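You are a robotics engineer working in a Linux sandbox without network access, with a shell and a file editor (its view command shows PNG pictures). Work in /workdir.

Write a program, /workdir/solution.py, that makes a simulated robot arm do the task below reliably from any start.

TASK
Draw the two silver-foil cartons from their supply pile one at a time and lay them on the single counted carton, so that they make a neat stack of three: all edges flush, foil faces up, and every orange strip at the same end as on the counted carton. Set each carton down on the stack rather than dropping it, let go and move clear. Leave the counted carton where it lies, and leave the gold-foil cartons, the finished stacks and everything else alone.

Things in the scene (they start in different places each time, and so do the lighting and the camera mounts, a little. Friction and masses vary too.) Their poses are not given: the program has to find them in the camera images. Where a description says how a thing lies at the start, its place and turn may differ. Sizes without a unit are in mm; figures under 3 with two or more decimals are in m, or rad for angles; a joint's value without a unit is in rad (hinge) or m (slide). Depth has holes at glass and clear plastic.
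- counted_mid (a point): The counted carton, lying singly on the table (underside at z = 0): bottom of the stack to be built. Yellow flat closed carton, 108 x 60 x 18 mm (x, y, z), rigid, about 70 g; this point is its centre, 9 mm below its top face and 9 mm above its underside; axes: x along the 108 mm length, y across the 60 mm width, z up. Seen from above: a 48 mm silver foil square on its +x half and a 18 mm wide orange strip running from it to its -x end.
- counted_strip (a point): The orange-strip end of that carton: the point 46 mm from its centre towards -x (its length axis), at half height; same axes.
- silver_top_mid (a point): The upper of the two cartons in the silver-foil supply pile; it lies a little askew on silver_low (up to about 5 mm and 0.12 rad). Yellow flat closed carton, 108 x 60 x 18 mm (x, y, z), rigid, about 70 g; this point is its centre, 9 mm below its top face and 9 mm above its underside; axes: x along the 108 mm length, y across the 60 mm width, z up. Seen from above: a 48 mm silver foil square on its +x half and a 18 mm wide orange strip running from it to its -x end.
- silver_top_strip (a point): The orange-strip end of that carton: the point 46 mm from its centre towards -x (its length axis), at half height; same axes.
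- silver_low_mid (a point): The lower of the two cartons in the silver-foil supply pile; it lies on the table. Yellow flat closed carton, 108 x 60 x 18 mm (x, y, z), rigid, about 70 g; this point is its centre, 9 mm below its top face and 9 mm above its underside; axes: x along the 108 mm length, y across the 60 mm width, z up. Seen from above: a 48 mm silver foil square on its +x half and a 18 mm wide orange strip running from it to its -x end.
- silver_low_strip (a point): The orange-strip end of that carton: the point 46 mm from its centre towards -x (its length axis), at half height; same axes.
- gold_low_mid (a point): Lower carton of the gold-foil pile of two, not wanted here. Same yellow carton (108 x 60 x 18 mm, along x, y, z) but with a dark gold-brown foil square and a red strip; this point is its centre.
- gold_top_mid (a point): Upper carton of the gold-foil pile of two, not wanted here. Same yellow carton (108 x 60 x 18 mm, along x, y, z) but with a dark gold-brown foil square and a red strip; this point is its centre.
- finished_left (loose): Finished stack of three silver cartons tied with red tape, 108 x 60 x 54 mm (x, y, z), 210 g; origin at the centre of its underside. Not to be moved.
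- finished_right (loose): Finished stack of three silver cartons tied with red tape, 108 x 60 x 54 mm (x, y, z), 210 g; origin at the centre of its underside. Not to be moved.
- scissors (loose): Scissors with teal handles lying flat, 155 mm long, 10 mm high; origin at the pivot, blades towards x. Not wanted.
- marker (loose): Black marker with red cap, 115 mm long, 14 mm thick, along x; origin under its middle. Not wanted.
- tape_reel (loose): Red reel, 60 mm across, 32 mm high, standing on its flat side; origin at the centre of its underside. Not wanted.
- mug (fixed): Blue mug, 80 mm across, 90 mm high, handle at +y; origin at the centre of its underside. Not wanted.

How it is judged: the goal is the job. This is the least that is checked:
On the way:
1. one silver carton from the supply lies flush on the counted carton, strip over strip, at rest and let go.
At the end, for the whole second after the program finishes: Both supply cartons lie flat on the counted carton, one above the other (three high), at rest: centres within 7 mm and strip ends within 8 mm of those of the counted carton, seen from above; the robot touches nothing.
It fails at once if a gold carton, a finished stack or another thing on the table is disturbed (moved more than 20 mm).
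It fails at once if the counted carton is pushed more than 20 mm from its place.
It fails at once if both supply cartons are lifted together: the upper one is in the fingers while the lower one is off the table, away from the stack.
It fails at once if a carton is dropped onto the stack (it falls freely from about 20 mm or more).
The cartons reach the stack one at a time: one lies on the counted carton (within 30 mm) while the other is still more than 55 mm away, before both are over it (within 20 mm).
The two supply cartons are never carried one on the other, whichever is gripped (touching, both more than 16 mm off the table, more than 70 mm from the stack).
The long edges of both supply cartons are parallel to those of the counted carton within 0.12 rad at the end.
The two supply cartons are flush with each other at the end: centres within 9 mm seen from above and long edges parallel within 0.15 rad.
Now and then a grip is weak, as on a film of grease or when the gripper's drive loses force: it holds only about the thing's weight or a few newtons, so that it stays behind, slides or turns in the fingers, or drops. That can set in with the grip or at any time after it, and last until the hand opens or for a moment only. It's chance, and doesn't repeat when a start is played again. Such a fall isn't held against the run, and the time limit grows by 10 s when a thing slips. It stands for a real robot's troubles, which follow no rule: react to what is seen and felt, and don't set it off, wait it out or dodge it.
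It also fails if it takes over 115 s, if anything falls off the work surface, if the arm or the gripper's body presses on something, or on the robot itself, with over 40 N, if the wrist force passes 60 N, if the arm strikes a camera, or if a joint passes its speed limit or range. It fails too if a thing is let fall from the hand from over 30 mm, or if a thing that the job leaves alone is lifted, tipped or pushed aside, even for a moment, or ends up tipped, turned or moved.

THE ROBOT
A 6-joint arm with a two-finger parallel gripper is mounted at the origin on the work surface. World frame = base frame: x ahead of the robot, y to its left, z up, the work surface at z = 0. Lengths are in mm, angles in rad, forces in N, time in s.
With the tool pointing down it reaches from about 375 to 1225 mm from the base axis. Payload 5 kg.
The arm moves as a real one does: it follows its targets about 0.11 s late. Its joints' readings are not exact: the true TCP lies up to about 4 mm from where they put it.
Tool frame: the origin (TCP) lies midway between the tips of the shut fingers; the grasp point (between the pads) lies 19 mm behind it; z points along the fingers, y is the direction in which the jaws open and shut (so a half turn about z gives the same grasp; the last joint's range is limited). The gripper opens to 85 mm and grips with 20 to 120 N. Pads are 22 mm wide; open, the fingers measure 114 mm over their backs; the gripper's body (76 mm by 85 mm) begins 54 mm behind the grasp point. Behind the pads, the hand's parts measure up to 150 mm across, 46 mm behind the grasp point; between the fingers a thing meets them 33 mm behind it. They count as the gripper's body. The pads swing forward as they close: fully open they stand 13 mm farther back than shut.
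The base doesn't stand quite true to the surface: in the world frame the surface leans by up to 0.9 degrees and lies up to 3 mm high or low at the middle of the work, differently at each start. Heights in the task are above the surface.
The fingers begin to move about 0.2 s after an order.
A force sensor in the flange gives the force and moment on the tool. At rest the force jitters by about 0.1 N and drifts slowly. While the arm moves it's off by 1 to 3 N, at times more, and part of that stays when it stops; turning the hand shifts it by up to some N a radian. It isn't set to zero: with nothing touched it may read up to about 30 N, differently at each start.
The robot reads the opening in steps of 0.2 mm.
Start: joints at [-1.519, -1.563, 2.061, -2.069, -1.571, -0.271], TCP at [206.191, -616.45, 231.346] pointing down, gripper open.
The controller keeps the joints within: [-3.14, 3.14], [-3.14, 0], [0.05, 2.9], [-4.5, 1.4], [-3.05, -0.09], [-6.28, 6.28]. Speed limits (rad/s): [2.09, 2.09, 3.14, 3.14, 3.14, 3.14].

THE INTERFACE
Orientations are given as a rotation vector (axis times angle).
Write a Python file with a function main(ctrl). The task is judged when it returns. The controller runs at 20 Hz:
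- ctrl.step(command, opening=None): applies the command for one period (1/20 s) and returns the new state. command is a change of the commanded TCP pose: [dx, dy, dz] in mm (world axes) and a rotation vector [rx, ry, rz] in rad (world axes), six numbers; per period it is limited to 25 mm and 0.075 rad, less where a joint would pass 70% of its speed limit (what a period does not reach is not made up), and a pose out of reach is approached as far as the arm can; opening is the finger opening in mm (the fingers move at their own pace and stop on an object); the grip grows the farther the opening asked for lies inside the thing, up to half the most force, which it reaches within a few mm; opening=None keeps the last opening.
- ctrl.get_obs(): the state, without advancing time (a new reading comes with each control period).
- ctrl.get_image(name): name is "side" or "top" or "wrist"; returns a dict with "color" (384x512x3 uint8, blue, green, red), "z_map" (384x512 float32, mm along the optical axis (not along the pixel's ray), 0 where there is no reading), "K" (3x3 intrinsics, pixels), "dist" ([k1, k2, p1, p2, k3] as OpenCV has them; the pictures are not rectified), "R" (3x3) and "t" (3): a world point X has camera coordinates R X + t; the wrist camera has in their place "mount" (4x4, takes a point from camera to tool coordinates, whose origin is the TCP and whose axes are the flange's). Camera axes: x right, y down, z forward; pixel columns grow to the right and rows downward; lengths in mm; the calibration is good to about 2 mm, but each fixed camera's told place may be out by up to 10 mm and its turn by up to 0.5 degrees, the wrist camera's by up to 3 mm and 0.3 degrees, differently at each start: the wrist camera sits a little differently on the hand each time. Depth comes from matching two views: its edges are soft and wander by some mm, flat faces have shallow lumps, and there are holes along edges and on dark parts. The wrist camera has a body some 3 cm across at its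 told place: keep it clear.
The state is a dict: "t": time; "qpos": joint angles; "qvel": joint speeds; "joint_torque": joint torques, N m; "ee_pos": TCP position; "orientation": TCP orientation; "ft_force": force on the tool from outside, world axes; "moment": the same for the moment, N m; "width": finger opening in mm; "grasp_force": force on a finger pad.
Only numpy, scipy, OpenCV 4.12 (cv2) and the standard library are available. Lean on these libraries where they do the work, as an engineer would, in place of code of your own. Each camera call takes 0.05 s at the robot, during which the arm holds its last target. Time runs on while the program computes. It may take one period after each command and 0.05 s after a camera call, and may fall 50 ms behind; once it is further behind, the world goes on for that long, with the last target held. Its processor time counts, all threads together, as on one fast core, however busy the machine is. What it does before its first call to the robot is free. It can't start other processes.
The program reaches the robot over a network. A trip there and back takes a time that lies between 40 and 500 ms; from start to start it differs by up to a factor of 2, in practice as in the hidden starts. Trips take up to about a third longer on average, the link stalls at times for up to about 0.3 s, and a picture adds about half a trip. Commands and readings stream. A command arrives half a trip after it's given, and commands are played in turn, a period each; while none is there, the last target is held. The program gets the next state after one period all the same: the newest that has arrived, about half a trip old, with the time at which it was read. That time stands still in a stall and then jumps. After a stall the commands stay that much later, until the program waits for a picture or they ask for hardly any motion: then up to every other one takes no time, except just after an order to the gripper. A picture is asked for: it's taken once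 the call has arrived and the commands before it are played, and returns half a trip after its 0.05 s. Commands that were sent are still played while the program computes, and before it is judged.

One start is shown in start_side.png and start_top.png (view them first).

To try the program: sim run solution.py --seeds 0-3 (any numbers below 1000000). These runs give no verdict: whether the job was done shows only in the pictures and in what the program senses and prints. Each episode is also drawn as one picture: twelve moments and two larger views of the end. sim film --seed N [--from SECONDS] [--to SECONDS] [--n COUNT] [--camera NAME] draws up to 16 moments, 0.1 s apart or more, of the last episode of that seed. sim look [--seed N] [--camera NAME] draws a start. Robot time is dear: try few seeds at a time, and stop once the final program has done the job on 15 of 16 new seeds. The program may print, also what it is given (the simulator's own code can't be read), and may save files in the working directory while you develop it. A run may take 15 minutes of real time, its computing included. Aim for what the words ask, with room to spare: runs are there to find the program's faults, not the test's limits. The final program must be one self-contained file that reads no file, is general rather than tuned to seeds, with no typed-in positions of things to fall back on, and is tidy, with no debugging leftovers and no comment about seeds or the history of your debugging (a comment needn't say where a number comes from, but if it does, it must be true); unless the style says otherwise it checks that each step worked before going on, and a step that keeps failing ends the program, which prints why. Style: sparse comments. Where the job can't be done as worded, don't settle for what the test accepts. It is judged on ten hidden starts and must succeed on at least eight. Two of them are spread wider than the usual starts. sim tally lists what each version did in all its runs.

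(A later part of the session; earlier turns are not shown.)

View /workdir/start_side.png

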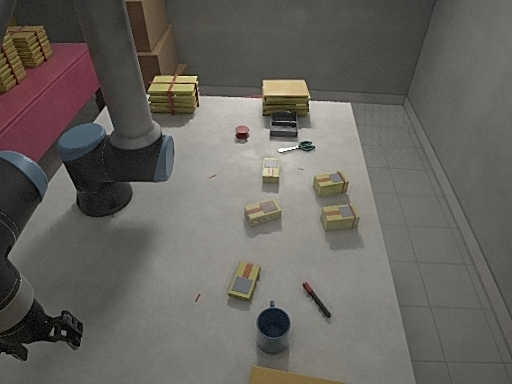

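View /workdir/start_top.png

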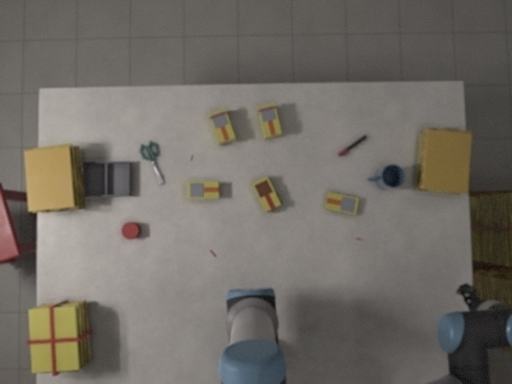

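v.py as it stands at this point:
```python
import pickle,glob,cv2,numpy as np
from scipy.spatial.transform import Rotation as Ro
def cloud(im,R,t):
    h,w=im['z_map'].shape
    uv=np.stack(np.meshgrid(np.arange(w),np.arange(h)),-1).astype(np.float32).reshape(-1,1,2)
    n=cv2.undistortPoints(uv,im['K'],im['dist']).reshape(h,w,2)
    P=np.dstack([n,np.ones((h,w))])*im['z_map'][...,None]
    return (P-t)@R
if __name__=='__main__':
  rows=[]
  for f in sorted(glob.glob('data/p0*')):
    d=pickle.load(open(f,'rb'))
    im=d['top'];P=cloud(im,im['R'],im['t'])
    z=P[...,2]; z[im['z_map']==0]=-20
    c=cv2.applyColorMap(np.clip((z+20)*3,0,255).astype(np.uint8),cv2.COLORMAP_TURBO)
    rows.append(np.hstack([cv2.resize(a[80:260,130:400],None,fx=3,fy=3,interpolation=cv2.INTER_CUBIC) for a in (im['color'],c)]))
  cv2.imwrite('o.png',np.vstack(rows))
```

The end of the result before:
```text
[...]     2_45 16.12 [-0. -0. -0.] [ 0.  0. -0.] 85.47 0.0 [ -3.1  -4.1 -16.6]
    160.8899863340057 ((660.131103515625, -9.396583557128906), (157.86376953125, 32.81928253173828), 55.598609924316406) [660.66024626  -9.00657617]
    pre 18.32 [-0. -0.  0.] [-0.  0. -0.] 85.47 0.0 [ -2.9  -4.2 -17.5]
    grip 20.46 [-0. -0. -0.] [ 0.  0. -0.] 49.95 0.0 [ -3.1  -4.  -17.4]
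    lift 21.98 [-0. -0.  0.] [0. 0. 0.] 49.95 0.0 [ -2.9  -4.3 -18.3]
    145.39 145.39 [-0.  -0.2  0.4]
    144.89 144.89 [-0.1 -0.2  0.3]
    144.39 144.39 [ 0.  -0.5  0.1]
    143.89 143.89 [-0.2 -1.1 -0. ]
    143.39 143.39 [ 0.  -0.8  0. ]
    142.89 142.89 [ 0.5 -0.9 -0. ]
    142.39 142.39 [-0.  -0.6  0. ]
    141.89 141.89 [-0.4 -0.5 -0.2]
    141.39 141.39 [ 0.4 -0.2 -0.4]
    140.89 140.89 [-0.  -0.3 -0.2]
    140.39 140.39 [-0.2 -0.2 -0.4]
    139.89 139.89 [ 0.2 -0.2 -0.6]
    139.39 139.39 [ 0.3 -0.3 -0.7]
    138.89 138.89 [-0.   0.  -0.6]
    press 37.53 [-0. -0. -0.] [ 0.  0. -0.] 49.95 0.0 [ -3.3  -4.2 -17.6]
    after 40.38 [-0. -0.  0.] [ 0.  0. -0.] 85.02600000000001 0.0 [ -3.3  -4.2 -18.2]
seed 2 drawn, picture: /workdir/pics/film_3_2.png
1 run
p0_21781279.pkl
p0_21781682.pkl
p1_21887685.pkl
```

```bash
cd /workdir; cat > v2.py <<'E'
import pickle,glob,cv2,numpy as np,sys
from v import *
d=pickle.load(open(sys.argv[1],'rb'))
rows=[]
for n in sys.argv[2:]:
    im=d[n];o=im['obs']; T=np.eye(4); T[:3,:3]=Ro.from_rotvec(o['orientation']).as_matrix(); T[:3,3]=o['ee_pos']; T=np.linalg.inv(T@im['mount'])
    P=cloud(im,T[:3,:3],T[:3,3]); z=P[...,2]
    c=cv2.applyColorMap(np.clip((z+10)*4,0,255).astype(np.uint8),cv2.COLORMAP_TURBO); c[im['z_map']==0]=0
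    rows.append(np.vstack([im['color'],c]))
cv2.imwrite('o.png',np.vstack([np.hstack(rows[i:i+3]) for i in range(0,len(rows),3)]))
E
python3 v2.py data/p1_21887685.pkl 1_200 1_120 1_45 2_200 2_120 2_45
```

View /workdir/o.png

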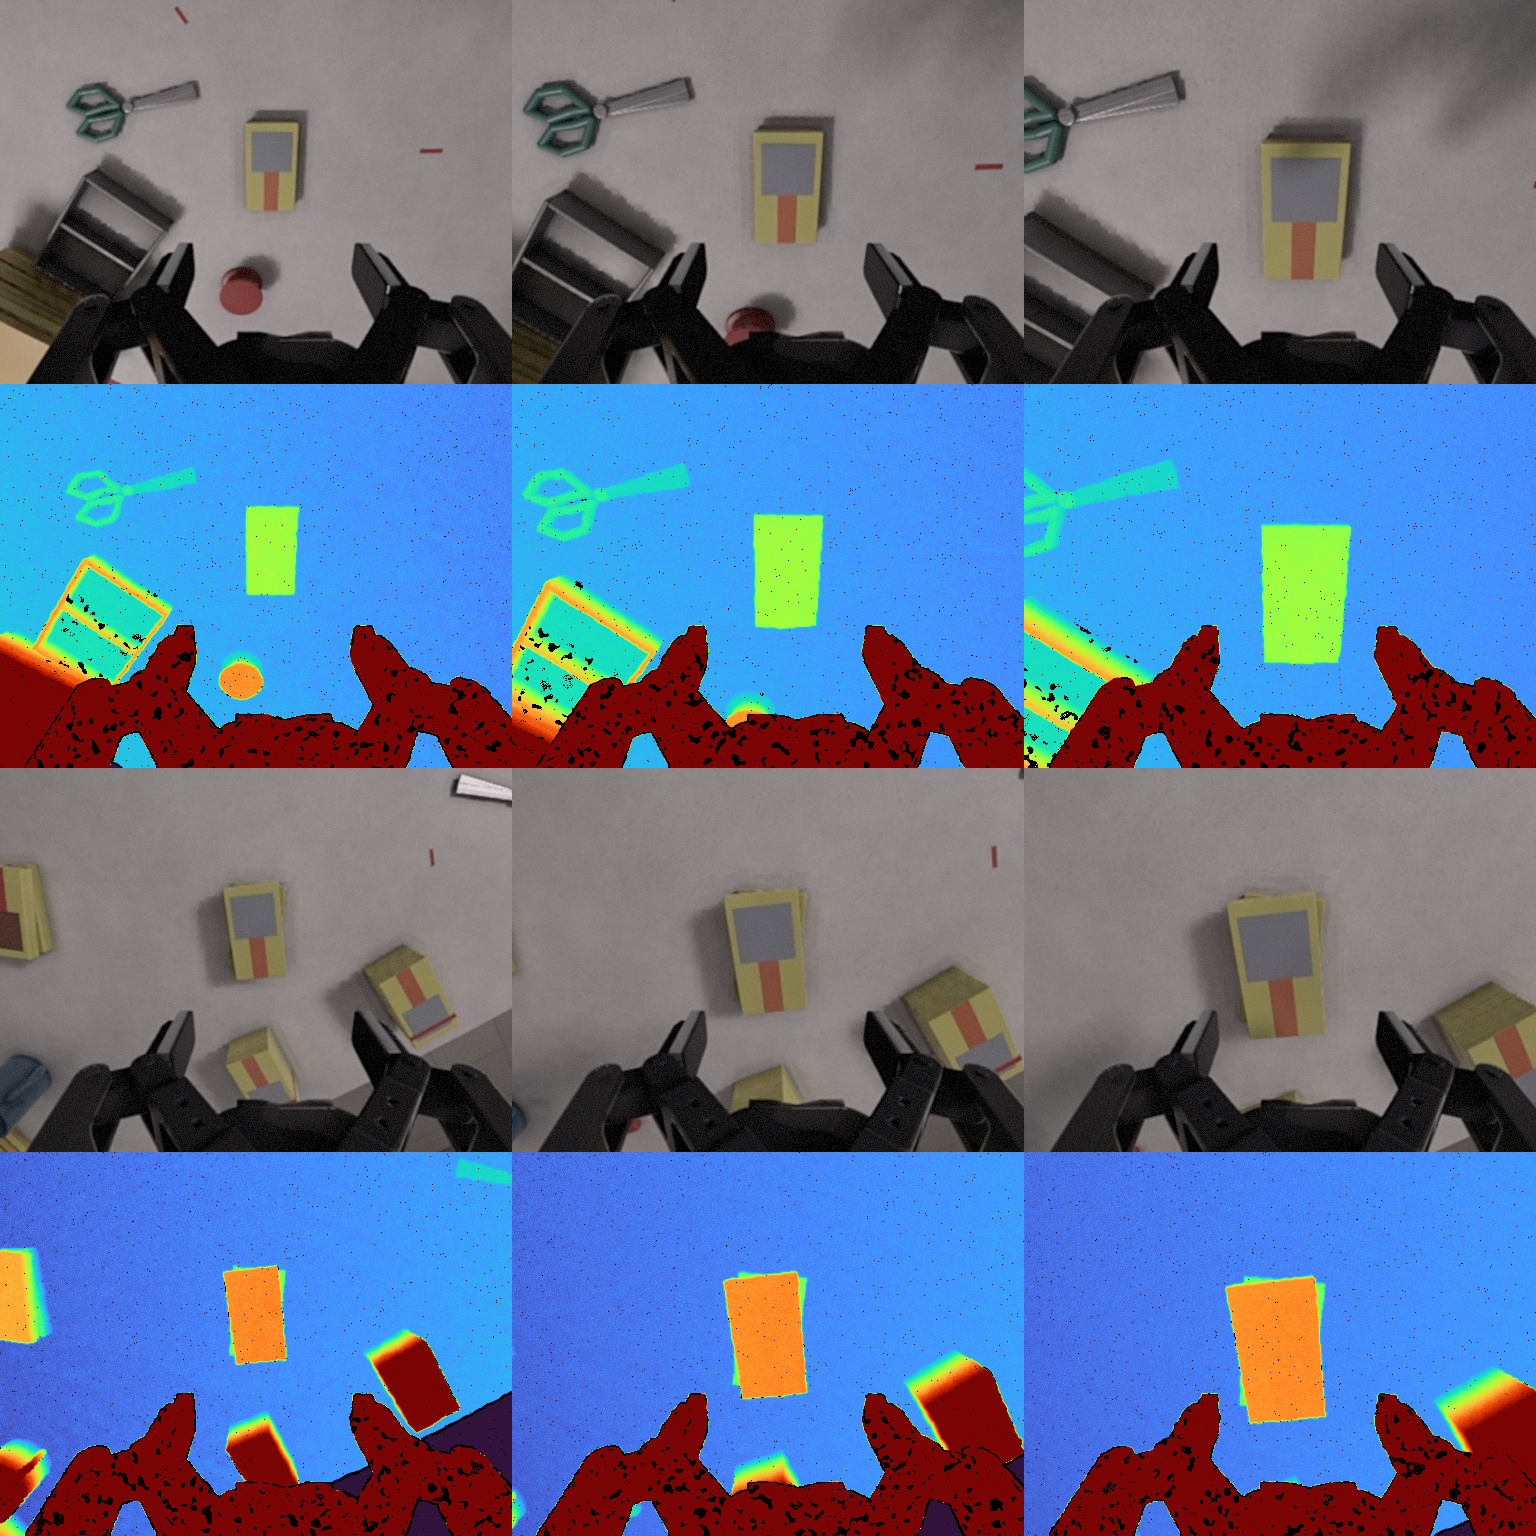

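```bash
cd /workdir; cat > v3.py <<'E'
import pickle,glob,cv2,numpy as np,sys
from v import *
d=pickle.load(open('data/p1_21887685.pkl','rb'))
outs=[]
for n in ['1_45','2_45','1_120','1_200']:
    im=d[n];o=im['obs']; T=np.eye(4); T[:3,:3]=Ro.from_rotvec(o['orientation']).as_matrix(); T[:3,3]=o['ee_pos']; T=np.linalg.inv(T@im['mount'])
    P=cloud(im,T[:3,:3],T[:3,3]); z=P[...,2]; k=int(n[0])
    near=(np.linalg.norm(P[...,:2]-o['ee_pos'][:2],axis=2)<75)&(im['z_map']>0)
    zt=np.median(z[near&(abs(z-18*k)<9)]); m=near&(abs(z-zt)<4)
    q=P[m]; c,s,a=cv2.minAreaRect(q[:,:2].astype(np.float32)); 
    A=np.c_[q[:,:2]-c,np.ones(len(q))]; pl=np.linalg.lstsq(A,q[:,2],rcond=None)[0]
    t=(abs(z)<9)&(im['z_map']>0); q2=P[t]; pt=np.linalg.lstsq(np.c_[q2[:,:2]-c,np.ones(len(q2))],q2[:,2],rcond=None)[0]
    print(n,c,s,a,pl.round(4),pt.round(4),(A@pl-q[:,2]).std())
    a=np.radians(a+(90 if s[0]<s[1] else 0))
    u,v=np.meshgrid(np.arange(-60,60.01,.2),np.arange(-35,35.01,.2))
    X=np.dstack([c[0]+u*np.cos(a)-v*np.sin(a),c[1]+u*np.sin(a)+v*np.cos(a),0*u]); X[...,2]=(X[...,:2]-c)@pl[:2]+pl[2]
    uv=cv2.projectPoints(X.reshape(-1,3),cv2.Rodrigues(T[:3,:3])[0],T[:3,3].copy(),im['K'],im['dist'])[0].reshape(*u.shape,2).astype(np.float32)
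    r=cv2.remap(im['color'],uv,None,cv2.INTER_LINEAR); outs.append(r)
    f=r.astype(float); y=(f[...,1]-f[...,0])/f.sum(2)
    from scipy.signal import find_peaks
    from scipy.ndimage import gaussian_filter1d as g
    def edges(p,ax):
        e=abs(g(p,3,order=1)); return ax[find_peaks(e,height=e.max()*.25,distance=10)[0]].round(1)
    print(' x side',edges(y[240:280].mean(0),u[0]),'x mid',edges(y[155:195].mean(0),u[0]),'y',edges(y[:,100:200].mean(1),v[:,0]),edges(y[:,400:500].mean(1),v[:,0]))
    print(r[175,150],r[175,450],r[280,150],r[280,450],r[5,5])
cv2.imwrite('o.png',np.vstack([np.hstack(outs[:2]),np.hstack(outs[2:])]))
for n in ('pre','grip'):
    im=d[n]; T=np.linalg.inv(im['mount']); P=cloud(im,T[:3,:3],T[:3,3])[im['z_map']>0]; P=P[P[:,2]<10]
    print(n)
    for z in range(0,-70,-4):
        q=P[(P[:,2]<z)&(P[:,2]>z-4)]
        if len(q)>10: print(z,len(q),[np.percentile(q[s*q[:,1]>0,1],[3,97]).round(1) for s in (1,-1) if (s*q[:,1]>0).any()],np.percentile(q[:,0],[3,50,97]).round(1))
E
python3 v3.py
```

View /workdir/o.png

```text
1_45 (509.25872802734375, 282.60504150390625) (130.21859741210938, 110.84578704833984) 37.01095199584961 [3.70000e-03 5.40000e-03 2.12526e+01] [0.0038 0.0084 3.1148] 0.778285335708543
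 x side [-34.2 -30.8 -13.8 -10.6   4.2   7.2  26.4] x mid [-34.  -30.8 -26.2  21.4  27. ] y [1.8] [ 2.8 23.6]
[ 94 139 149] [119 125 132] [ 91 138 148] [120 125 133] [139 139 146]
2_45 (645.5182495117188, -28.697120666503906) (93.03800964355469, 109.82190704345703) 62.59859085083008 [5.00000e-03 8.70000e-03 3.66529e+01] [0.0068 0.0085 0.3651] 0.7402245214153954
 x side [-36.4  54.2] x mid [-52.2  -3.2  44.2  54.   58.6] y [-26.8 -24.   -9.2  -6.   13.   15.6] [ 7.4 12.2 14.8]
[ 79 124 133] [104  98 100] [73 75 80] [73 75 80] [126 127 135]
1_120 (506.5098876953125, 281.2608642578125) (60.3645133972168, 111.32156372070312) 37.5176887512207 [1.60000e-03 6.50000e-03 2.14722e+01] [0.0037 0.0084 3.2678] 0.8184313152715679
 x side [-58.4 -44.8   1.4  50.8] x mid [-58.2 -45.    3.   51.2] y [-30.4 -23.6  23.   31.4] [-30.2 -10.4  -7.    7.2  11.   27.4  31.6]
[113 106 108] [ 65  82 138] [103 101 104] [ 84 132 142] [132 133 141]
1_200 (507.09423828125, 280.06121826171875) (60.42889404296875, 109.26344299316406) 37.74001693725586 [3.90000e-03 7.20000e-03 2.15984e+01] [0.0037 0.0082 3.4397] 0.9172275209875004
 x side [-57.6 -43.4   2.6  52.4] x mid [-57.6 -43.6   3.8  52.2] y [-31.  -23.2  22.8  32.2] [-30.8 -10.8  -6.2   6.4  11.2  27.   32. ]
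[117 110 112] [ 71  89 148] [104 105 108] [ 92 143 153] [139 141 149]
pre
0 30 [array([ 48.2, 125.4]), array([-133.1,  -44. ])] [-50.5 -12.6  -4.5]
-4 28 [array([47. , 63.1]), array([-70.1, -43.2])] [-73.8  -8.5   2.9]
-8 44 [array([45.5, 95.3]), array([-114.6,  -42.5])] [-82.1  -3.7   4.7]
-12 100 [array([44.1, 68. ]), array([-70.8, -41.3])] [-35.2  -1.9   7.2]
-16 249 [array([43.9, 56.7]), array([-55.9, -41.1])] [-24.1   1.9   8.8]
-20 344 [array([43.7, 71.1]), array([-65.5, -40.9])] [-25.    4.3   8.8]
-24 343 [array([43.7, 60.3]), array([-53.9, -40.7])] [-16.4   4.6   9. ]
-28 374 [array([43.5, 72.6]), array([-54. , -40.8])] [-20.4   4.5   9. ]
-32 514 [array([43.5, 71.9]), array([-75.4, -40.7])] [-15.1   4.3   8.9]
-36 516 [array([43.5, 58.2]), array([-65.5, -40.9])] [-18.6   4.4   8.9]
-40 558 [array([43.7, 71.8]), array([-60. , -40.9])] [-13.    4.5   9. ]
-44 531 [array([26.2, 78. ]), array([-73.4, -40.8])] [-28.2   5.4   9. ]
-48 646 [array([42.7, 76.3]), array([-74.7, -40.7])] [-15.9   5.4   9. ]
-52 313 [array([41.4, 80.7]), array([-74.1, -31.1])] [-27.8   8.8  10.8]
-56 777 [array([41.3, 73.6]), array([-73.1, -36.8])] [-14.9   9.1  11.3]
-60 1535 [array([38.3, 73. ]), array([-70.3, -37.7])] [-11.3   8.9  10.9]
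-64 3352 [array([39.8, 72.9]), array([-70.6, -37. ])] [-10.8   2.3  10.8]
-68 2254 [array([28.4, 72.9]), array([-70.2, -24.2])] [-12.    2.5  13.5]
grip
0 32 [array([ 27.3, 105.9]), array([-56.1, -24.1])] [-77.5 -11.2   4. ]
-4 74 [array([26.3, 50.2]), array([-59.2, -23.5])] [-56.1   1.9   8.6]
-8 163 [array([26.2, 40. ]), array([-44.9, -23.5])] [-17.    6.1   8.9]
-12 262 [array([25.8, 41.3]), array([-38.6, -23.5])] [-14.4   4.9   8.9]
-16 288 [array([25.8, 40. ]), array([-40.5, -23.5])] [-12.5   4.7   8.9]
-20 336 [array([25.9, 43.3]), array([-76.1, -23.6])] [-20.    4.6   9.1]
-24 331 [array([26. , 41.4]), array([-59.3, -23.6])] [-17.9   4.6   9.1]
-28 336 [array([26.1, 59.3]), array([-65.4, -23.5])] [-12.6   4.8   9.2]
-32 370 [array([26.1, 46.5]), array([-45.8, -23.5])] [-15.6   5.3   9.2]
-36 518 [array([26.1, 53. ]), array([-56. , -23.6])] [-13.    5.4   9.2]
-40 349 [array([26.7, 73.6]), array([-56.4, -23.8])] [-27.6   3.9   9.7]
-44 563 [array([27.7, 64.2]), array([-59.3, -24.1])] [-23.9   7.9  11. ]
-48 891 [array([27. , 62.2]), array([-54.4, -24.2])] [-17.1   9.2  10.9]
-52 1501 [array([26.6, 60.4]), array([-54.2, -23.9])] [-12.8   8.7  11.1]
-56 2816 [array([27.1, 57.9]), array([-54.2, -24. ])] [-11.4  -0.2  10.1]
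-60 1428 [array([24.1, 59.2]), array([-57.2, -20. ])] [-12.9   6.2  10.6]
-64 1328 [array([21.1, 60.5]), array([-58. , -18.4])] [-13.1   8.9  14.5]
-68 1696 [array([17.3, 61.2]), array([-58. , -17.1])] [-12.7   9.5  15.1]
```

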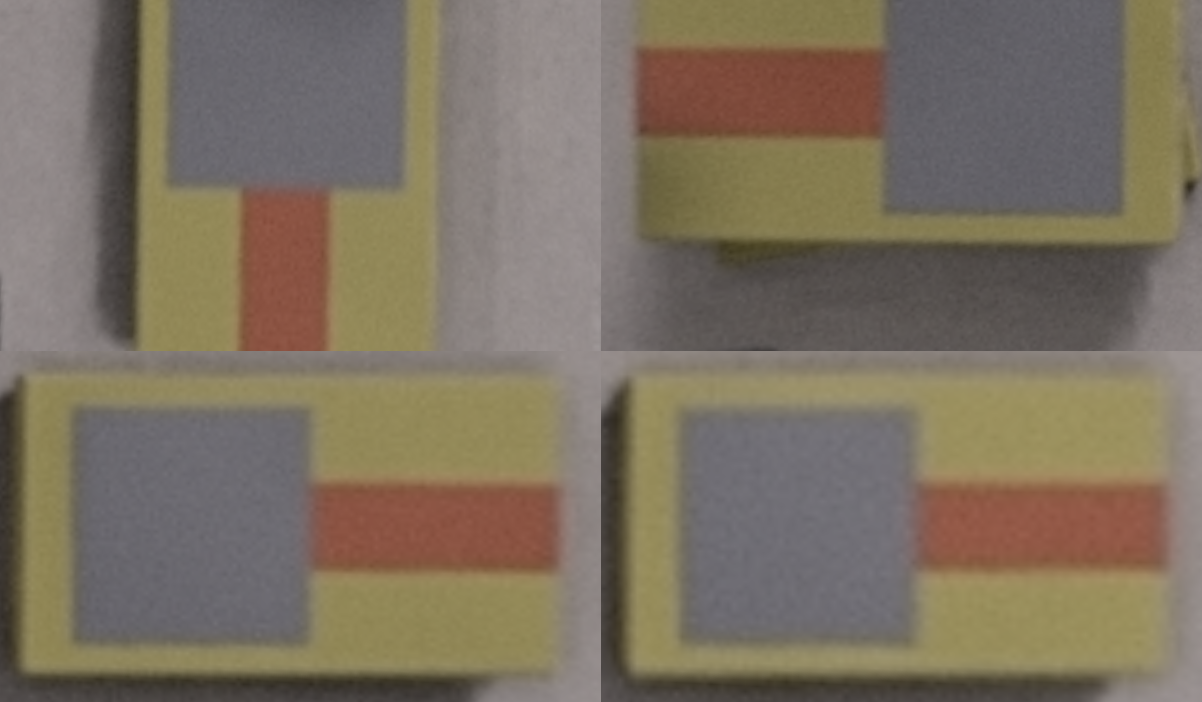

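```bash
cd /workdir; cat > solution.py <<'E'
"""Stack the two silver supply cartons on the counted carton.

Poses are 4x4 matrices in mm. A carton's frame sits at the middle of its top
face, x towards the foil and z out of the face.
"""
import itertools

import cv2
import numpy as np
from scipy.spatial import cKDTree
from scipy.spatial.transform import Rotation

LENGTH, WIDTH, THICK = 108.0, 60.0, 18.0
FOIL_X, FOIL_HALF, STRIP_X, STRIP_HALF = 20.0, 24.0, -29.0, 9.0

RATE = 20
OPEN, SQUEEZE = 85.0, 54.0
MIN_REACH = 385.0
VIEW_HEIGHT, SEARCH_HEIGHT = 50.0, 190.0
CLEARANCE = 18.0
TEST_LIFT = 7.0
TOUCH_FORCE = 3.0
FLUSH = 2.0
MAX_TRIES = 7
LAST_CORRECTION_TIME = 85.0

UP = np.array([0.0, 0.0, 1.0])
HAND_DOWN = np.diag([1.0, -1.0, -1.0, 1.0])


class Failure(Exception):
    """The job cannot go on."""


class Slip(Exception):
    """The carton is no longer held properly."""


# ---------------------------------------------------------------- geometry

def make_pose(rotation, position):
    pose = np.eye(4)
    pose[:3, :3], pose[:3, 3] = rotation, position
    return pose


def shift(x=0.0, y=0.0, z=0.0):
    return make_pose(np.eye(3), [x, y, z])


def frame(origin, x_hint, normal):
    y = np.cross(normal, x_hint)
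    y /= np.linalg.norm(y)
    return make_pose(np.c_[np.cross(y, normal), y, normal], origin)


def at_height(pose, z):
    return shift(z=z - pose[2, 3]) @ pose


def to_local(pose, points):
    return (points - pose[:3, 3]) @ pose[:3, :3]


def yaw(pose):
    return np.arctan2(pose[1, 0], pose[0, 0])


def tilt(pose, normal):
    return np.arccos(np.clip(pose[:3, 2] @ normal, -1, 1))


def apart(a, b):
    return np.linalg.norm(a[:2, 3] - b[:2, 3])


def end_offsets(a, b):
    """Where the two ends of carton b lie relative to those of a, in a's axes."""
    ends = np.array([[LENGTH / 2, 0, 0], [-LENGTH / 2, 0, 0]])
    return to_local(a, ends @ b[:3, :3].T + b[:3, 3]) - ends


def misfit(a, b):
    return np.linalg.norm(end_offsets(a, b)[:, :2], axis=1).max()


def fit_plane(points, tolerances):
    """A point and the upward normal, with outliers dropped in stages."""
    keep = points
    for tolerance in (*tolerances, None):
        centre = keep.mean(0)
        normal = np.linalg.eigh(np.cov(keep.T))[1][:, 0]
        if tolerance is not None:
            near = np.abs((points - centre) @ normal) < tolerance
            keep = points[near] if near.sum() > 10 else keep
    return centre, normal * np.sign(normal[2])


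def tip_setback(opening):
    """How far the fingertips stand behind the TCP."""
    return np.interp(opening, [0, 40, 60, 72, OPEN], [0, 2.0, 5.3, 8.5, 13.0])


def hand_above(carton, height):
    return frame(carton[:3, 3] + height * UP, carton[:3, 0], UP) @ HAND_DOWN


# -------------------------------------------------------------- perception

FACE_X, FACE_Y = np.meshgrid(np.arange(-58.0, 59), np.arange(-34.0, 35))
FACE_GRID = np.c_[FACE_X.ravel(), FACE_Y.ravel(), np.zeros(FACE_X.size)]
INNER = np.s_[7:-7, 7:-7]


def soft_box(x, half_x, half_y):
    return (np.clip(half_x + 0.5 - np.abs(FACE_X - x), 0, 1)
            * np.clip(half_y + 0.5 - np.abs(FACE_Y), 0, 1))


FACE_PATTERN = (1 - soft_box(FOIL_X, FOIL_HALF, FOIL_HALF)
                - 0.5 * soft_box(STRIP_X, 25, STRIP_HALF)).astype(np.float32)
FOIL_CORE = soft_box(FOIL_X, 16, 16) == 1
FACE_CORE = soft_box(0, 48, 24) == 1


class View:
    """One picture as world points and lighting-independent colour measures."""

    rays = {}

    def __init__(self, name, image, camera, hand=None):
        self.K, self.dist, self.camera = image["K"], image["dist"], camera
        self.depth = image["z_map"]
        if name not in View.rays:
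            rows, cols = self.depth.shape
            pixels = np.dstack(np.meshgrid(np.arange(cols), np.arange(rows))).astype(np.float32)
            flat = cv2.undistortPoints(pixels.reshape(-1, 1, 2), self.K, self.dist)
            View.rays[name] = np.dstack([flat.reshape(rows, cols, 2), np.ones_like(self.depth)])
        self.points = cv2.transform(View.rays[name] * self.depth[..., None], camera[:3])
        self.valid = self.depth > 0
        self.hand = hand
        self.noise = 3.0 if hand is None else 1.0

        sample = self.points[::5, ::5]
        low = self.valid[::5, ::5] & (np.abs(sample[..., 2]) < 30)
        if low.sum() < 200:
            raise Failure(f"the {name} camera does not see the table")
        level = np.median(sample[low][:, 2])
        low &= np.abs(sample[..., 2] - level) < 12
        self.table, self.normal = fit_plane(sample[low].astype(float), (7, 3 * self.noise))

        colour = image["color"].astype(np.float32)
        grey = np.median(colour[::5, ::5][low], axis=0)
        blue, green, red = cv2.split(cv2.GaussianBlur(colour * (128 / grey), (0, 0), 0.6))
        total = blue + green + red + 10
        self.yellowness = (green - blue) / total
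        self.redness = (red - green) / total

    def height(self, points):
        return (points - self.table) @ self.normal

    def sample_face(self, pose):
        local = np.linalg.inv(self.camera) @ pose
        pixels = cv2.projectPoints(FACE_GRID, cv2.Rodrigues(local[:3, :3])[0], local[:3, 3].copy(),
                                   self.K, self.dist)[0]
        pixels = pixels.reshape(*FACE_X.shape, 2).astype(np.float32)
        return (cv2.remap(self.points, pixels, None, cv2.INTER_NEAREST, borderValue=(1e4,) * 3),
                cv2.remap(self.yellowness, pixels, None, cv2.INTER_LINEAR),
                cv2.remap(self.redness, pixels, None, cv2.INTER_LINEAR))

    def fit_carton(self, pose):
        """Refine a guess: the plane from depth, the place in it from the print. None if no match."""
        for _ in range(3):
            points, yellowness, redness = self.sample_face(pose)
            on_face = np.abs(to_local(pose, points)[..., 2]) < 3 + 2 * self.noise
            if on_face[FACE_CORE].mean() < 0.5:
                return None
            mask = cv2.morphologyEx(on_face.astype(np.uint8), cv2.MORPH_CLOSE, np.ones((7, 7)))
            mask |= (np.abs(FACE_X) > 50) | (np.abs(FACE_Y) > 26)
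            try:
                score, warp = cv2.findTransformECC(
                    FACE_PATTERN[INNER].copy(), yellowness, np.float32([[1, 0, 7], [0, 1, 7]]),
                    cv2.MOTION_EUCLIDEAN, (cv2.TERM_CRITERIA_COUNT | cv2.TERM_CRITERIA_EPS, 25, 1e-4),
                    mask, 5)
            except cv2.error:
                return None
            middle = -np.array([FACE_X[0, 0], FACE_Y[0, 0]])
            move = warp @ [*(middle - 7), 1] - middle
            origin = (pose @ [*move, 0, 1])[:3]
            centre, normal = fit_plane(points[on_face & FACE_CORE].astype(float), (2.5 * self.noise,))
            ray = origin - self.camera[:3, 3]
            origin += ray * ((centre - origin) @ normal) / (ray @ normal)
            pose = frame(origin, pose[:3, :2] @ warp[:, 0], normal)
        foil = FOIL_CORE & on_face
        silver = foil.any() and np.median(redness[foil] + yellowness[foil]) < 0.08
        return pose if silver and score > 0.8 else None

    def cartons(self):
        """Poses of the silver cartons whose print is in sight."""
        orange = (self.redness > 0.11) & self.valid
        count, labels, stats, _ = cv2.connectedComponentsWithStats(orange.astype(np.uint8))
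        found = []
        for label in np.flatnonzero(stats[1:, cv2.CC_STAT_AREA] >= 25) + 1:
            x, y, w, h, area = stats[label]
            box = np.s_[max(y - 30, 0):y + h + 30, max(x - 30, 0):x + w + 30]
            blob = labels[box] == label
            if not 300 < area * (np.median(self.depth[box][blob]) / self.K[0, 0]) ** 2 < 1600:
                continue
            strip = self.points[box][blob].astype(float)
            centre = np.median(strip, axis=0)
            strip = strip[np.linalg.norm(strip - centre, axis=1) < 32]
            around = self.points[box][self.valid[box]].astype(float)
            around = around[np.linalg.norm(around - centre, axis=1) < 22]
            if min(len(strip), len(around)) < 20:
                continue
            normal = fit_plane(around, (3 * self.noise,))[1]
            axis = np.linalg.eigh(np.cov(strip.T))[1][:, 2]
            for direction in (axis, -axis):
                foil_edge = centre + direction * np.percentile((strip - centre) @ direction, 98)
                guess = frame(foil_edge, direction, normal) @ shift(x=FOIL_HALF - FOIL_X + 1)
                pose = self.fit_carton(guess)
                if pose is not None:
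                    if all(apart(pose, other) > 5 for other in found):
                        found.append(pose)
                    break
        return found

    def surroundings(self):
        """World points of a wrist picture, without the hand and its soft edges."""
        own = self.valid & (to_local(self.hand, self.points)[..., 2] < -5)
        return self.points[self.valid & (cv2.dilate(own.astype(np.uint8), np.ones((11, 11))) == 0)]

    def jaw_offset(self):
        """Where the middle of the open jaws appears along the tool's y axis."""
        x, y, z = to_local(self.hand, self.points[self.valid]).T
        pads = (np.abs(x) < 6) & (np.abs(z + 30) < 10) & (np.abs(np.abs(y) - OPEN / 2) < 6)
        sides = y[pads & (y > 0)], y[pads & (y < 0)]
        return np.mean([np.median(s) for s in sides]) if min(map(len, sides)) > 20 else 0.0


# ------------------------------------------------------------------ motion

class Arm:
    def __init__(self, ctrl):
        self.ctrl = ctrl
        self.state = ctrl.get_obs()
        self.pose = self.measured_pose()
        self.holding = False
        self.camera_fix = np.eye(4)

    def measured_pose(self):
        return make_pose(Rotation.from_rotvec(self.state["orientation"]).as_matrix(),
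                         self.state["ee_pos"])

    def step(self, pose=None, opening=None):
        pose = self.pose if pose is None else pose
        turn = Rotation.from_matrix(pose[:3, :3] @ self.pose[:3, :3].T).as_rotvec()
        self.state = self.ctrl.step(np.r_[pose[:3, 3] - self.pose[:3, 3], turn], opening)
        self.pose = pose
        self.check_grip()

    def check_grip(self):
        if self.holding and self.state["width"] < WIDTH - 3:
            raise Slip("the carton left the fingers")

    def move(self, goal, speed=250.0, path=None):
        """Ease to the goal, straight or along a path of xy points; speed is the mean."""
        start = self.pose
        path = np.array([start[:2, 3], goal[:2, 3]]) if path is None else path
        along = np.r_[0, np.cumsum(np.linalg.norm(np.diff(path, axis=0), axis=1) + 1e-9)]
        spin = (yaw(goal) - yaw(start) + np.pi) % (2 * np.pi) - np.pi
        if abs(spin) > 0.3 and abs(self.state["qpos"][5] - spin) > 5.0:
            spin -= 2 * np.pi * np.sign(spin)
        lean = Rotation.from_matrix(
            start[:3, :3].T @ Rotation.from_euler("z", -spin).as_matrix() @ goal[:3, :3]).as_rotvec()
        length = np.hypot(along[-1], goal[2, 3] - start[2, 3])
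        duration = max(length / speed, np.sqrt(length / 200), np.hypot(spin, 2 * np.linalg.norm(lean)) / 0.85)
        for s in (1 - np.cos(np.linspace(0, np.pi, int(duration * RATE) + 2)[1:])) / 2:
            xy = [np.interp(s * along[-1], along, path[:, i]) for i in (0, 1)]
            rotation = (Rotation.from_euler("z", s * spin).as_matrix() @ start[:3, :3]
                        @ Rotation.from_rotvec(s * lean).as_matrix())
            self.step(make_pose(rotation, [*xy, start[2, 3] + s * (goal[2, 3] - start[2, 3])]))

    def arrived(self):
        error = np.linalg.inv(self.pose) @ self.measured_pose()
        return (np.linalg.norm(error[:3, 3]) < 0.15
                and Rotation.from_matrix(error[:3, :3]).magnitude() < 0.001)

    def settle(self):
        """Wait until the readings show the target reached; make up any motion that was cut short."""
        goal = self.pose
        for _ in range(3):
            for _ in range(2 * RATE):
                if self.arrived():
                    return
                self.step()
            self.pose = self.measured_pose()
            self.move(goal, speed=100)
        raise Failure("the arm does not reach its target")

    def set_fingers(self, opening):
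        """Order an opening and wait until the fingers are there or rest on something."""
        self.holding = False
        steady = 0
        for _ in range(3 * RATE):
            before = self.state
            self.step(opening=opening)
            if abs(self.state["width"] - opening) < 1.5:
                return
            if self.state["t"] > before["t"]:
                resting = abs(self.state["width"] - before["width"]) < 0.3 and self.state["grasp_force"] > 1
                steady = steady + 1 if resting and opening < WIDTH else 0
            if steady >= 4:
                return

    def wrist_view(self):
        for _ in range(5):
            self.step()
        image = self.ctrl.get_image("wrist")
        self.state = self.ctrl.get_obs()
        if not self.arrived():
            self.settle()
            image = self.ctrl.get_image("wrist")
            self.state = self.ctrl.get_obs()
        self.check_grip()
        return View("wrist", image, self.pose @ self.camera_fix @ image["mount"], self.pose)

    def top_view(self):
        image = self.ctrl.get_image("top")
        return View("top", image, np.linalg.inv(make_pose(image["R"], image["t"])))

    def creep_to_contact(self, direction, distance):
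        """Advance slowly until something is felt, then take back the overshoot."""
        self.settle()
        readings = []
        for _ in range(4):
            self.step()
            readings.append(self.state["ft_force"])
        zero = np.mean(readings, axis=0)
        start, stride = self.pose, 0.12
        for i in range(1, int(distance / stride) + RATE):
            self.step(shift(*direction * min(i * stride, distance)) @ start)
            if (zero - self.state["ft_force"]) @ direction > TOUCH_FORCE:
                reached = (self.state["ee_pos"] - start[:3, 3]) @ direction
                self.move(shift(*direction * reached) @ start, speed=20)
                return True
        return False


# --------------------------------------------------------------------- job

class Job:
    def __init__(self, ctrl):
        self.arm = Arm(ctrl)
        self.home = self.arm.pose
        self.count = 1
        self.survey()

    def survey(self):
        """Find the counted carton, the supply pile and the obstacles from above."""
        for _ in range(3):
            view = self.arm.top_view()
            layers = {}
            for carton in view.cartons():
                height = view.height(carton[:3, 3])
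                layers.setdefault(round(height / THICK), []).append(at_height(carton, height))
            if len(layers.get(1, ())) == 1 and len(layers.get(2, ())) == 1:
                break
        else:
            raise Failure("cannot tell the counted carton and the supply pile from above")
        self.base, self.supply = layers[1][0], layers[2][0]
        heights = cv2.medianBlur(np.where(view.valid, view.height(view.points), 0).astype(np.float32), 3)
        points = np.c_[view.points[view.valid][:, :2], heights[view.valid]]
        keep = (points[:, 2] > 8) & (points[:, 2] < 170) & (np.hypot(*points[:, :2].T) > 330)
        for carton in (self.base, self.supply):
            keep &= np.linalg.norm(points[:, :2] - carton[:2, 3], axis=1) > 80
        self.obstacles = points[keep][::2]
        self.obstacle_tree = cKDTree(self.obstacles[:, :2])

    def obstacle_height(self, path, radius):
        distance = cKDTree(path).query(self.obstacles[:, :2], distance_upper_bound=radius)[0]
        return self.obstacles[np.isfinite(distance), 2].max(initial=0)

    def route(self, goal, keep_off):
        """The best of a fan of arcs to the goal: in reach, short, and keep_off from obstacles."""
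        a, b = self.arm.pose[:2, 3], goal[:2, 3]
        s = np.linspace(0, 1, 40)[:, None]
        side = np.array([a[1] - b[1], b[0] - a[0]])

        def cost(path):
            length = np.linalg.norm(np.diff(path, axis=0), axis=1).sum()
            crowding = np.maximum(keep_off - self.obstacle_tree.query(path)[0], 0)
            too_near = np.maximum(MIN_REACH - np.hypot(*path.T), 0)
            return length * (1 + np.mean((crowding / 20) ** 2) + np.mean(too_near ** 2))

        return min((a + s * (b - a) + bulge * np.sin(np.pi * s) * side
                    for bulge in np.linspace(-0.5, 0.5, 41)), key=cost)

    def travel(self, goal):
        """Take the empty hand over everything to the goal."""
        arm = self.arm
        if apart(arm.pose, goal) < 30:
            arm.move(goal)
            return
        path = self.route(goal, 0)
        safe = max(self.obstacle_height(path, 90), 3 * THICK) + 25
        if arm.pose[2, 3] < safe:
            arm.move(at_height(arm.pose, safe))
        arm.move(at_height(goal, max(goal[2, 3], safe)), path=path)
        arm.move(goal)

    def carry(self, goal, grip, floor):
        """Take the held carton round the obstacles to above the goal, its underside clear of floor."""
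        arm = self.arm
        path = self.route(goal @ grip, 120)
        z = max(floor, self.obstacle_height(path, 75)) + CLEARANCE + THICK
        held = arm.pose @ np.linalg.inv(grip)
        z = max(z, held[2, 3])
        arm.move(at_height(frame(held[:3, 3], held[:3, 0], goal[:3, 2]), z) @ grip, speed=80)
        path += np.linspace(arm.pose[:2, 3] - path[0], (0, 0), len(path))
        arm.move(at_height(goal, z) @ grip, speed=200, path=path)

    def layer(self, index):
        return self.base @ shift(z=index * THICK)

    def resting_cartons(self, view):
        """Silver cartons in sight, other than the finished stacks and one in the hand."""
        cartons = []
        for carton in view.cartons():
            height = view.height(carton[:3, 3])
            finished = height > 2.5 * THICK and self.obstacle_height([carton[:2, 3]], 20) > 2.5 * THICK
            held = self.arm.holding and apart(carton, view.hand) < 45
            if not finished and not held:
                flat = tilt(carton, view.normal) < 0.04
                cartons.append(frame(carton[:3, 3], carton[:3, 0], view.normal) if flat else carton)
        return cartons

    def take_stock(self, view):
        """Update what is known of the stack; return the cartons in sight that are not part of it."""
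        loose = []
        close = apart(view.hand, self.base) < 125 and view.hand[2, 3] < SEARCH_HEIGHT
        for carton in self.resting_cartons(view):
            rise = end_offsets(self.base, carton)[:, 2]
            index = round(rise.mean() / THICK)
            error = misfit(self.base, carton)
            level = np.abs(rise - index * THICK).max() < 5
            late = self.arm.state["t"] > LAST_CORRECTION_TIME
            if level and index == 0 and error < 25:
                self.count = 1
                if close:
                    self.base = carton
            elif level and index < self.count and error < (2 * FLUSH if close else 8):
                self.count = index + 1
            elif level and index == self.count and error < (2.5 * FLUSH if late else FLUSH):
                self.count += 1
                print(f"{self.arm.state['t']:.1f} s: {self.count} high, ends within {error:.1f} mm")
            else:
                loose.append(carton)
                if level and error < 25:
                    self.count = min(self.count, index)
        return loose

    def measure_base(self):
        self.travel(hand_above(self.base, VIEW_HEIGHT))
        self.arm.camera_fix = shift(y=-self.arm.wrist_view().jaw_offset())
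        for _ in range(3):
            near = [c for c in self.resting_cartons(self.arm.wrist_view()) if apart(c, self.base) < 40]
            if near:
                self.base = near[0]
                return
        raise Failure("the wrist camera does not find the counted carton")

    def places_to_look(self, first):
        yield from first
        yield hand_above(self.supply, VIEW_HEIGHT)
        self.travel(self.home)
        view = self.arm.top_view()
        for carton in view.cartons():
            height = view.height(carton[:3, 3])
            if apart(carton, self.base) > 30 and height < 2.5 * THICK:
                yield hand_above(at_height(carton, height), VIEW_HEIGHT)
        yield hand_above(self.layer(self.count), VIEW_HEIGHT)

    def next_carton(self, first):
        """The uppermost loose carton and a close view of it, or None once the stack is done."""
        for spot in self.places_to_look(first):
            for _ in range(3):
                self.travel(spot)
                view = self.arm.wrist_view()
                loose = self.take_stock(view)
                if self.count == 3:
                    return None
                if not loose:
                    break
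                carton = max(loose, key=lambda c: view.height(c[:3, 3]) - 0.03 * apart(c, spot))
                spot = hand_above(carton, VIEW_HEIGHT)
                if misfit(spot, view.hand) < 30 and abs(spot[2, 3] - view.hand[2, 3]) < 25:
                    return carton, view
        raise Failure("no loose silver carton lies foil up anywhere in sight")

    @staticmethod
    def choose_grip(carton, view):
        """Hand pose relative to the carton, and an opening, that leave the fingers room."""
        if tilt(carton, UP) > 0.75:
            raise Failure("a carton stands too steeply to be gripped")
        points = view.surroundings()
        points = points[np.linalg.norm(points - carton[:3, 3], axis=1) < 120]
        for along, bite, opening in itertools.product((0, 15, -15, 30, -30), (12, 9, 7), (OPEN, 70)):
            grip = shift(x=along, z=-bite - tip_setback(WIDTH)) @ HAND_DOWN
            x, y, z = to_local(carton @ grip, points).T
            half, back = opening / 2, tip_setback(opening)
            outline = np.interp(np.abs(y), [WIDTH / 2 + 8, half + 8, half + 15, half + 33],
                                [tip_setback(WIDTH), back, back + 8, back + 32], right=np.inf)
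            if np.sum((np.abs(x) < 15) & (np.abs(y) > WIDTH / 2 + 4) & (-z > outline - 2)) < 12:
                return grip, opening
        raise Failure("there is no room for the fingers beside a carton")

    def measure_grip(self, grip, view):
        """The hand's pose relative to the held carton, as the camera sees it."""
        expected = view.hand @ np.linalg.inv(grip)
        held = view.fit_carton(expected)
        if held is None:
            held = next((c for c in view.cartons() if misfit(expected, c) < 25), None)
        if held is None:
            raise Slip("the carton is not seen in the fingers")
        return np.linalg.inv(held) @ view.hand

    def pick(self, carton, view):
        """Grip the carton and raise it a little; return the grip once it is seen to hold."""
        arm = self.arm
        grip, opening = self.choose_grip(carton, view)
        if opening < OPEN:
            arm.set_fingers(opening)
        arm.move(carton @ shift(z=25) @ grip, speed=120)
        arm.move(carton @ grip, speed=50)
        arm.step()
        arm.set_fingers(SQUEEZE)
        if abs(arm.state["width"] - WIDTH) > 2.5:
            raise Slip(f"the fingers closed to {arm.state['width']:.1f} mm")
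        arm.holding = True
        arm.move(shift(z=TEST_LIFT) @ arm.pose, speed=25)
        seen = self.measure_grip(grip, arm.wrist_view())
        sag = -end_offsets(np.linalg.inv(grip), np.linalg.inv(seen))[:, 2]
        if sag.max() > 3:
            arm.move(shift(z=-max(TEST_LIFT - sag.max(), 0)) @ arm.pose, speed=25)
            raise Slip("the carton slid in the fingers")
        return seen

    def set_down(self, target, grip):
        arm = self.arm
        grip = self.measure_grip(grip, arm.wrist_view())
        gap = to_local(target, (arm.pose @ np.linalg.inv(grip))[:3, 3])[2]
        arm.move(target @ shift(z=max(gap, 8)) @ grip, speed=60)
        arm.move(target @ shift(z=1.5) @ grip, speed=20)
        if not arm.creep_to_contact(-target[:3, 2], 4.0):
            print("no contact felt at the height of the stack")
        arm.set_fingers(OPEN)

    def recheck_stack(self, grip, floor):
        """With a carton taken off the stack in hand, look at the stack from beside it; True if neat."""
        top = self.layer(self.count - 1)
        spots = [top @ shift(x, y) for x, y in ((-115, 0), (-50, 85), (-50, -85))]
        spot = max(spots, key=lambda p: min(self.obstacle_tree.query(p[:2, 3])[0], 100)
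                   - 10 * max(MIN_REACH - np.hypot(*p[:2, 3]), 0))
        self.carry(spot, grip, floor)
        return all(apart(c, self.base) > 25 for c in self.take_stock(self.arm.wrist_view()))

    def transfer(self, carton, view):
        """Move one carton; return the places from which to look at the result."""
        arm = self.arm
        try:
            grip = self.pick(carton, view)
            rim = carton[2, 3] + abs(carton[2, 0]) * LENGTH / 2 + abs(carton[2, 1]) * WIDTH / 2
            floor = max(rim - THICK, self.layer(self.count - 1)[2, 3])
            if apart(carton, self.base) < 110 and not self.recheck_stack(grip, floor):
                target = frame(self.supply[:3, 3], self.supply[:3, 0], self.base[:3, 2])
                target = target @ shift(z=-to_local(self.base, target[:3, 3])[2])
            else:
                target = self.layer(self.count)
            self.carry(target, grip, floor)
            self.set_down(target, grip)
            arm.move(shift(z=VIEW_HEIGHT + THICK) @ arm.pose, speed=120)
            return [hand_above(self.layer(self.count), VIEW_HEIGHT)]
        except Slip as slip:
            print(f"{arm.state['t']:.1f} s: {slip}")
            lost_at = arm.measured_pose()
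            arm.set_fingers(OPEN)
            if apart(lost_at, carton) < 35:
                arm.move(shift(z=VIEW_HEIGHT) @ arm.pose, speed=120)
                return [hand_above(carton, VIEW_HEIGHT), hand_above(carton, SEARCH_HEIGHT)]
            arm.move(shift(z=VIEW_HEIGHT) @ arm.pose, speed=120)
            return [at_height(hand_above(lost_at, 0), SEARCH_HEIGHT + THICK)]

    def run(self):
        self.measure_base()
        places = []
        for attempt in itertools.count():
            found = self.next_carton(places)
            if found is None:
                break
            if attempt == MAX_TRIES:
                raise Failure(f"the stack is not done after {MAX_TRIES} tries")
            places = self.transfer(*found)
        self.arm.move(shift(z=60) @ self.arm.pose)
        self.arm.settle()


def main(ctrl):
    try:
        Job(ctrl).run()
        print("done")
    except Failure as failure:
        print(f"stopped: {failure}")
E
cat > t1.py <<'E'
import pickle,glob,time,numpy as np
from solution import *
def show(v):
    t=time.time();cs=v.cartons();print(' dt %.3f'%(time.time()-t),v.normal.round(4))
    for c in cs: print('   ',c[:3,3].round(2),'yaw %.4f h %.1f tilt %.4f'%(yaw(c),v.height(c[:3,3]),tilt(c,v.normal)))
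for f in sorted(glob.glob('data/p[01]*')):
    d=pickle.load(open(f,'rb'));im=d['top'];print(f)
    show(View('top',im,np.linalg.inv(make_pose(im['R'],im['t']))))
for n,im in d.items():
    if n in('top','log'):continue
    o=im['obs'];H=make_pose(Rotation.from_rotvec(o['orientation']).as_matrix(),o['ee_pos'])
    t=time.time();v=View('wrist',im,H@im['mount'],H);print(n,round(time.time()-t,3),v.jaw_offset());show(v)
E
python3 t1.py
```

```text
data/p0_21781279.pkl
 dt 0.087 [ 0.0134 -0.006   0.9999]
    [786.28 120.29  46.64] yaw 0.4669 h 53.7 tilt 0.0514
    [437.04  96.57  15.56] yaw 2.8958 h 18.1 tilt 0.0878
    [ 422.02 -188.59   30.72] yaw -1.9879 h 34.7 tilt 0.0351
data/p0_21781682.pkl
 dt 0.079 [ 0.0023 -0.0097  1.    ]
    [824.37 -71.5   58.81] yaw 0.0774 h 53.5 tilt 0.0194
    [789.29  68.88  61.81] yaw 0.0515 h 55.0 tilt 0.0433
    [ 578.09 -258.22   19.08] yaw 2.9468 h 15.0 tilt 0.0564
    [547.54 -50.38  43.82] yaw -0.1147 h 37.6 tilt 0.0887
data/p1_21887685.pkl
 dt 0.103 [-0.0056 -0.0105  0.9999]
    [831.23 110.01  65.57] yaw 0.0015 h 55.8 tilt 0.0529
    [ 834.23 -110.4    62.68] yaw -0.1732 h 55.3 tilt 0.0881
    [658.22  -9.36  43.05] yaw 2.6292 h 35.5 tilt 0.0228
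    [518.59 282.47  28.43] yaw -0.9012 h 18.6 tilt 0.0672
1_200 0.023 1.5026954618184192
 dt 0.012 [-0.0037 -0.0082  1.    ]
    [507.66 279.83  21.77] yaw -0.9131 h 18.3 tilt 0.0023
1_120 0.005 1.467505038558631
 dt 0.016 [-0.0037 -0.0096  0.9999]
    [507.76 280.08  21.63] yaw -0.9150 h 18.3 tilt 0.0041
1_45 0.006 1.4825190721623471
 dt 0.012 [-0.0036 -0.0094  0.9999]
    [507.81 280.17  21.4 ] yaw -0.9141 h 18.3 tilt 0.0065
2_200 0.005 1.5627736004906154
 dt 0.051 [-0.0064 -0.0085  0.9999]
    [652.67 -13.93  37.24] yaw 2.6706 h 36.4 tilt 0.0034
    [827.6  103.26  57.33] yaw 0.0201 h 54.4 tilt 0.0042
    [ 828.67 -116.85   55.44] yaw -0.1530 h 54.4 tilt 0.0038
2_120 0.006 1.4777734655707384
 dt 0.033 [-0.0065 -0.0086  0.9999]
    [652.55 -13.85  37.06] yaw 2.6710 h 36.5 tilt 0.0016
    [827.86 103.28  57.1 ] yaw 0.0219 h 54.4 tilt 0.0032
2_45 0.007 1.4895061537715115
 dt 0.015 [-0.0065 -0.0086  0.9999]
    [652.46 -13.83  36.96] yaw 2.6716 h 36.5 tilt 0.0036
pre 0.005 1.510493852870077
 dt 0.032 [-0.0063 -0.0086  0.9999]
    [652.58 -13.88  37.13] yaw 2.6711 h 36.5 tilt 0.0034
    [827.71 103.3   57.16] yaw 0.0240 h 54.4 tilt 0.0040
grip 0.006 -0.03895140100514638
 dt 0.043 [-0.0063 -0.0086  0.9999]
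    [652.59 -13.86  37.13] yaw 2.6718 h 36.5 tilt 0.0022
    [827.48 103.32  57.2 ] yaw 0.0226 h 54.4 tilt 0.0047
lift 0.006 -0.10321791214755649
 dt 0.045 [-0.0066 -0.0085  0.9999]
    [652.62 -13.89  37.18] yaw 2.6710 h 36.5 tilt 0.0023
    [827.57 103.33  57.21] yaw 0.0206 h 54.4 tilt 0.0025
press 0.006 -0.02845383460277162
 dt 0.037 [-0.0062 -0.0086  0.9999]
    [652.56 -13.88  37.13] yaw 2.6712 h 36.5 tilt 0.0022
    [827.56 103.37  57.13] yaw 0.0225 h 54.4 tilt 0.0040
after 0.005 1.54720970992744
 dt 0.062 [-0.0065 -0.0085  0.9999]
    [652.68 -13.91  37.3 ] yaw 2.6709 h 36.5 tilt 0.0020
    [827.53 103.28  57.34] yaw 0.0204 h 54.4 tilt 0.0057
    [ 828.74 -116.8    55.48] yaw -0.1532 h 54.4 tilt 0.0059
```

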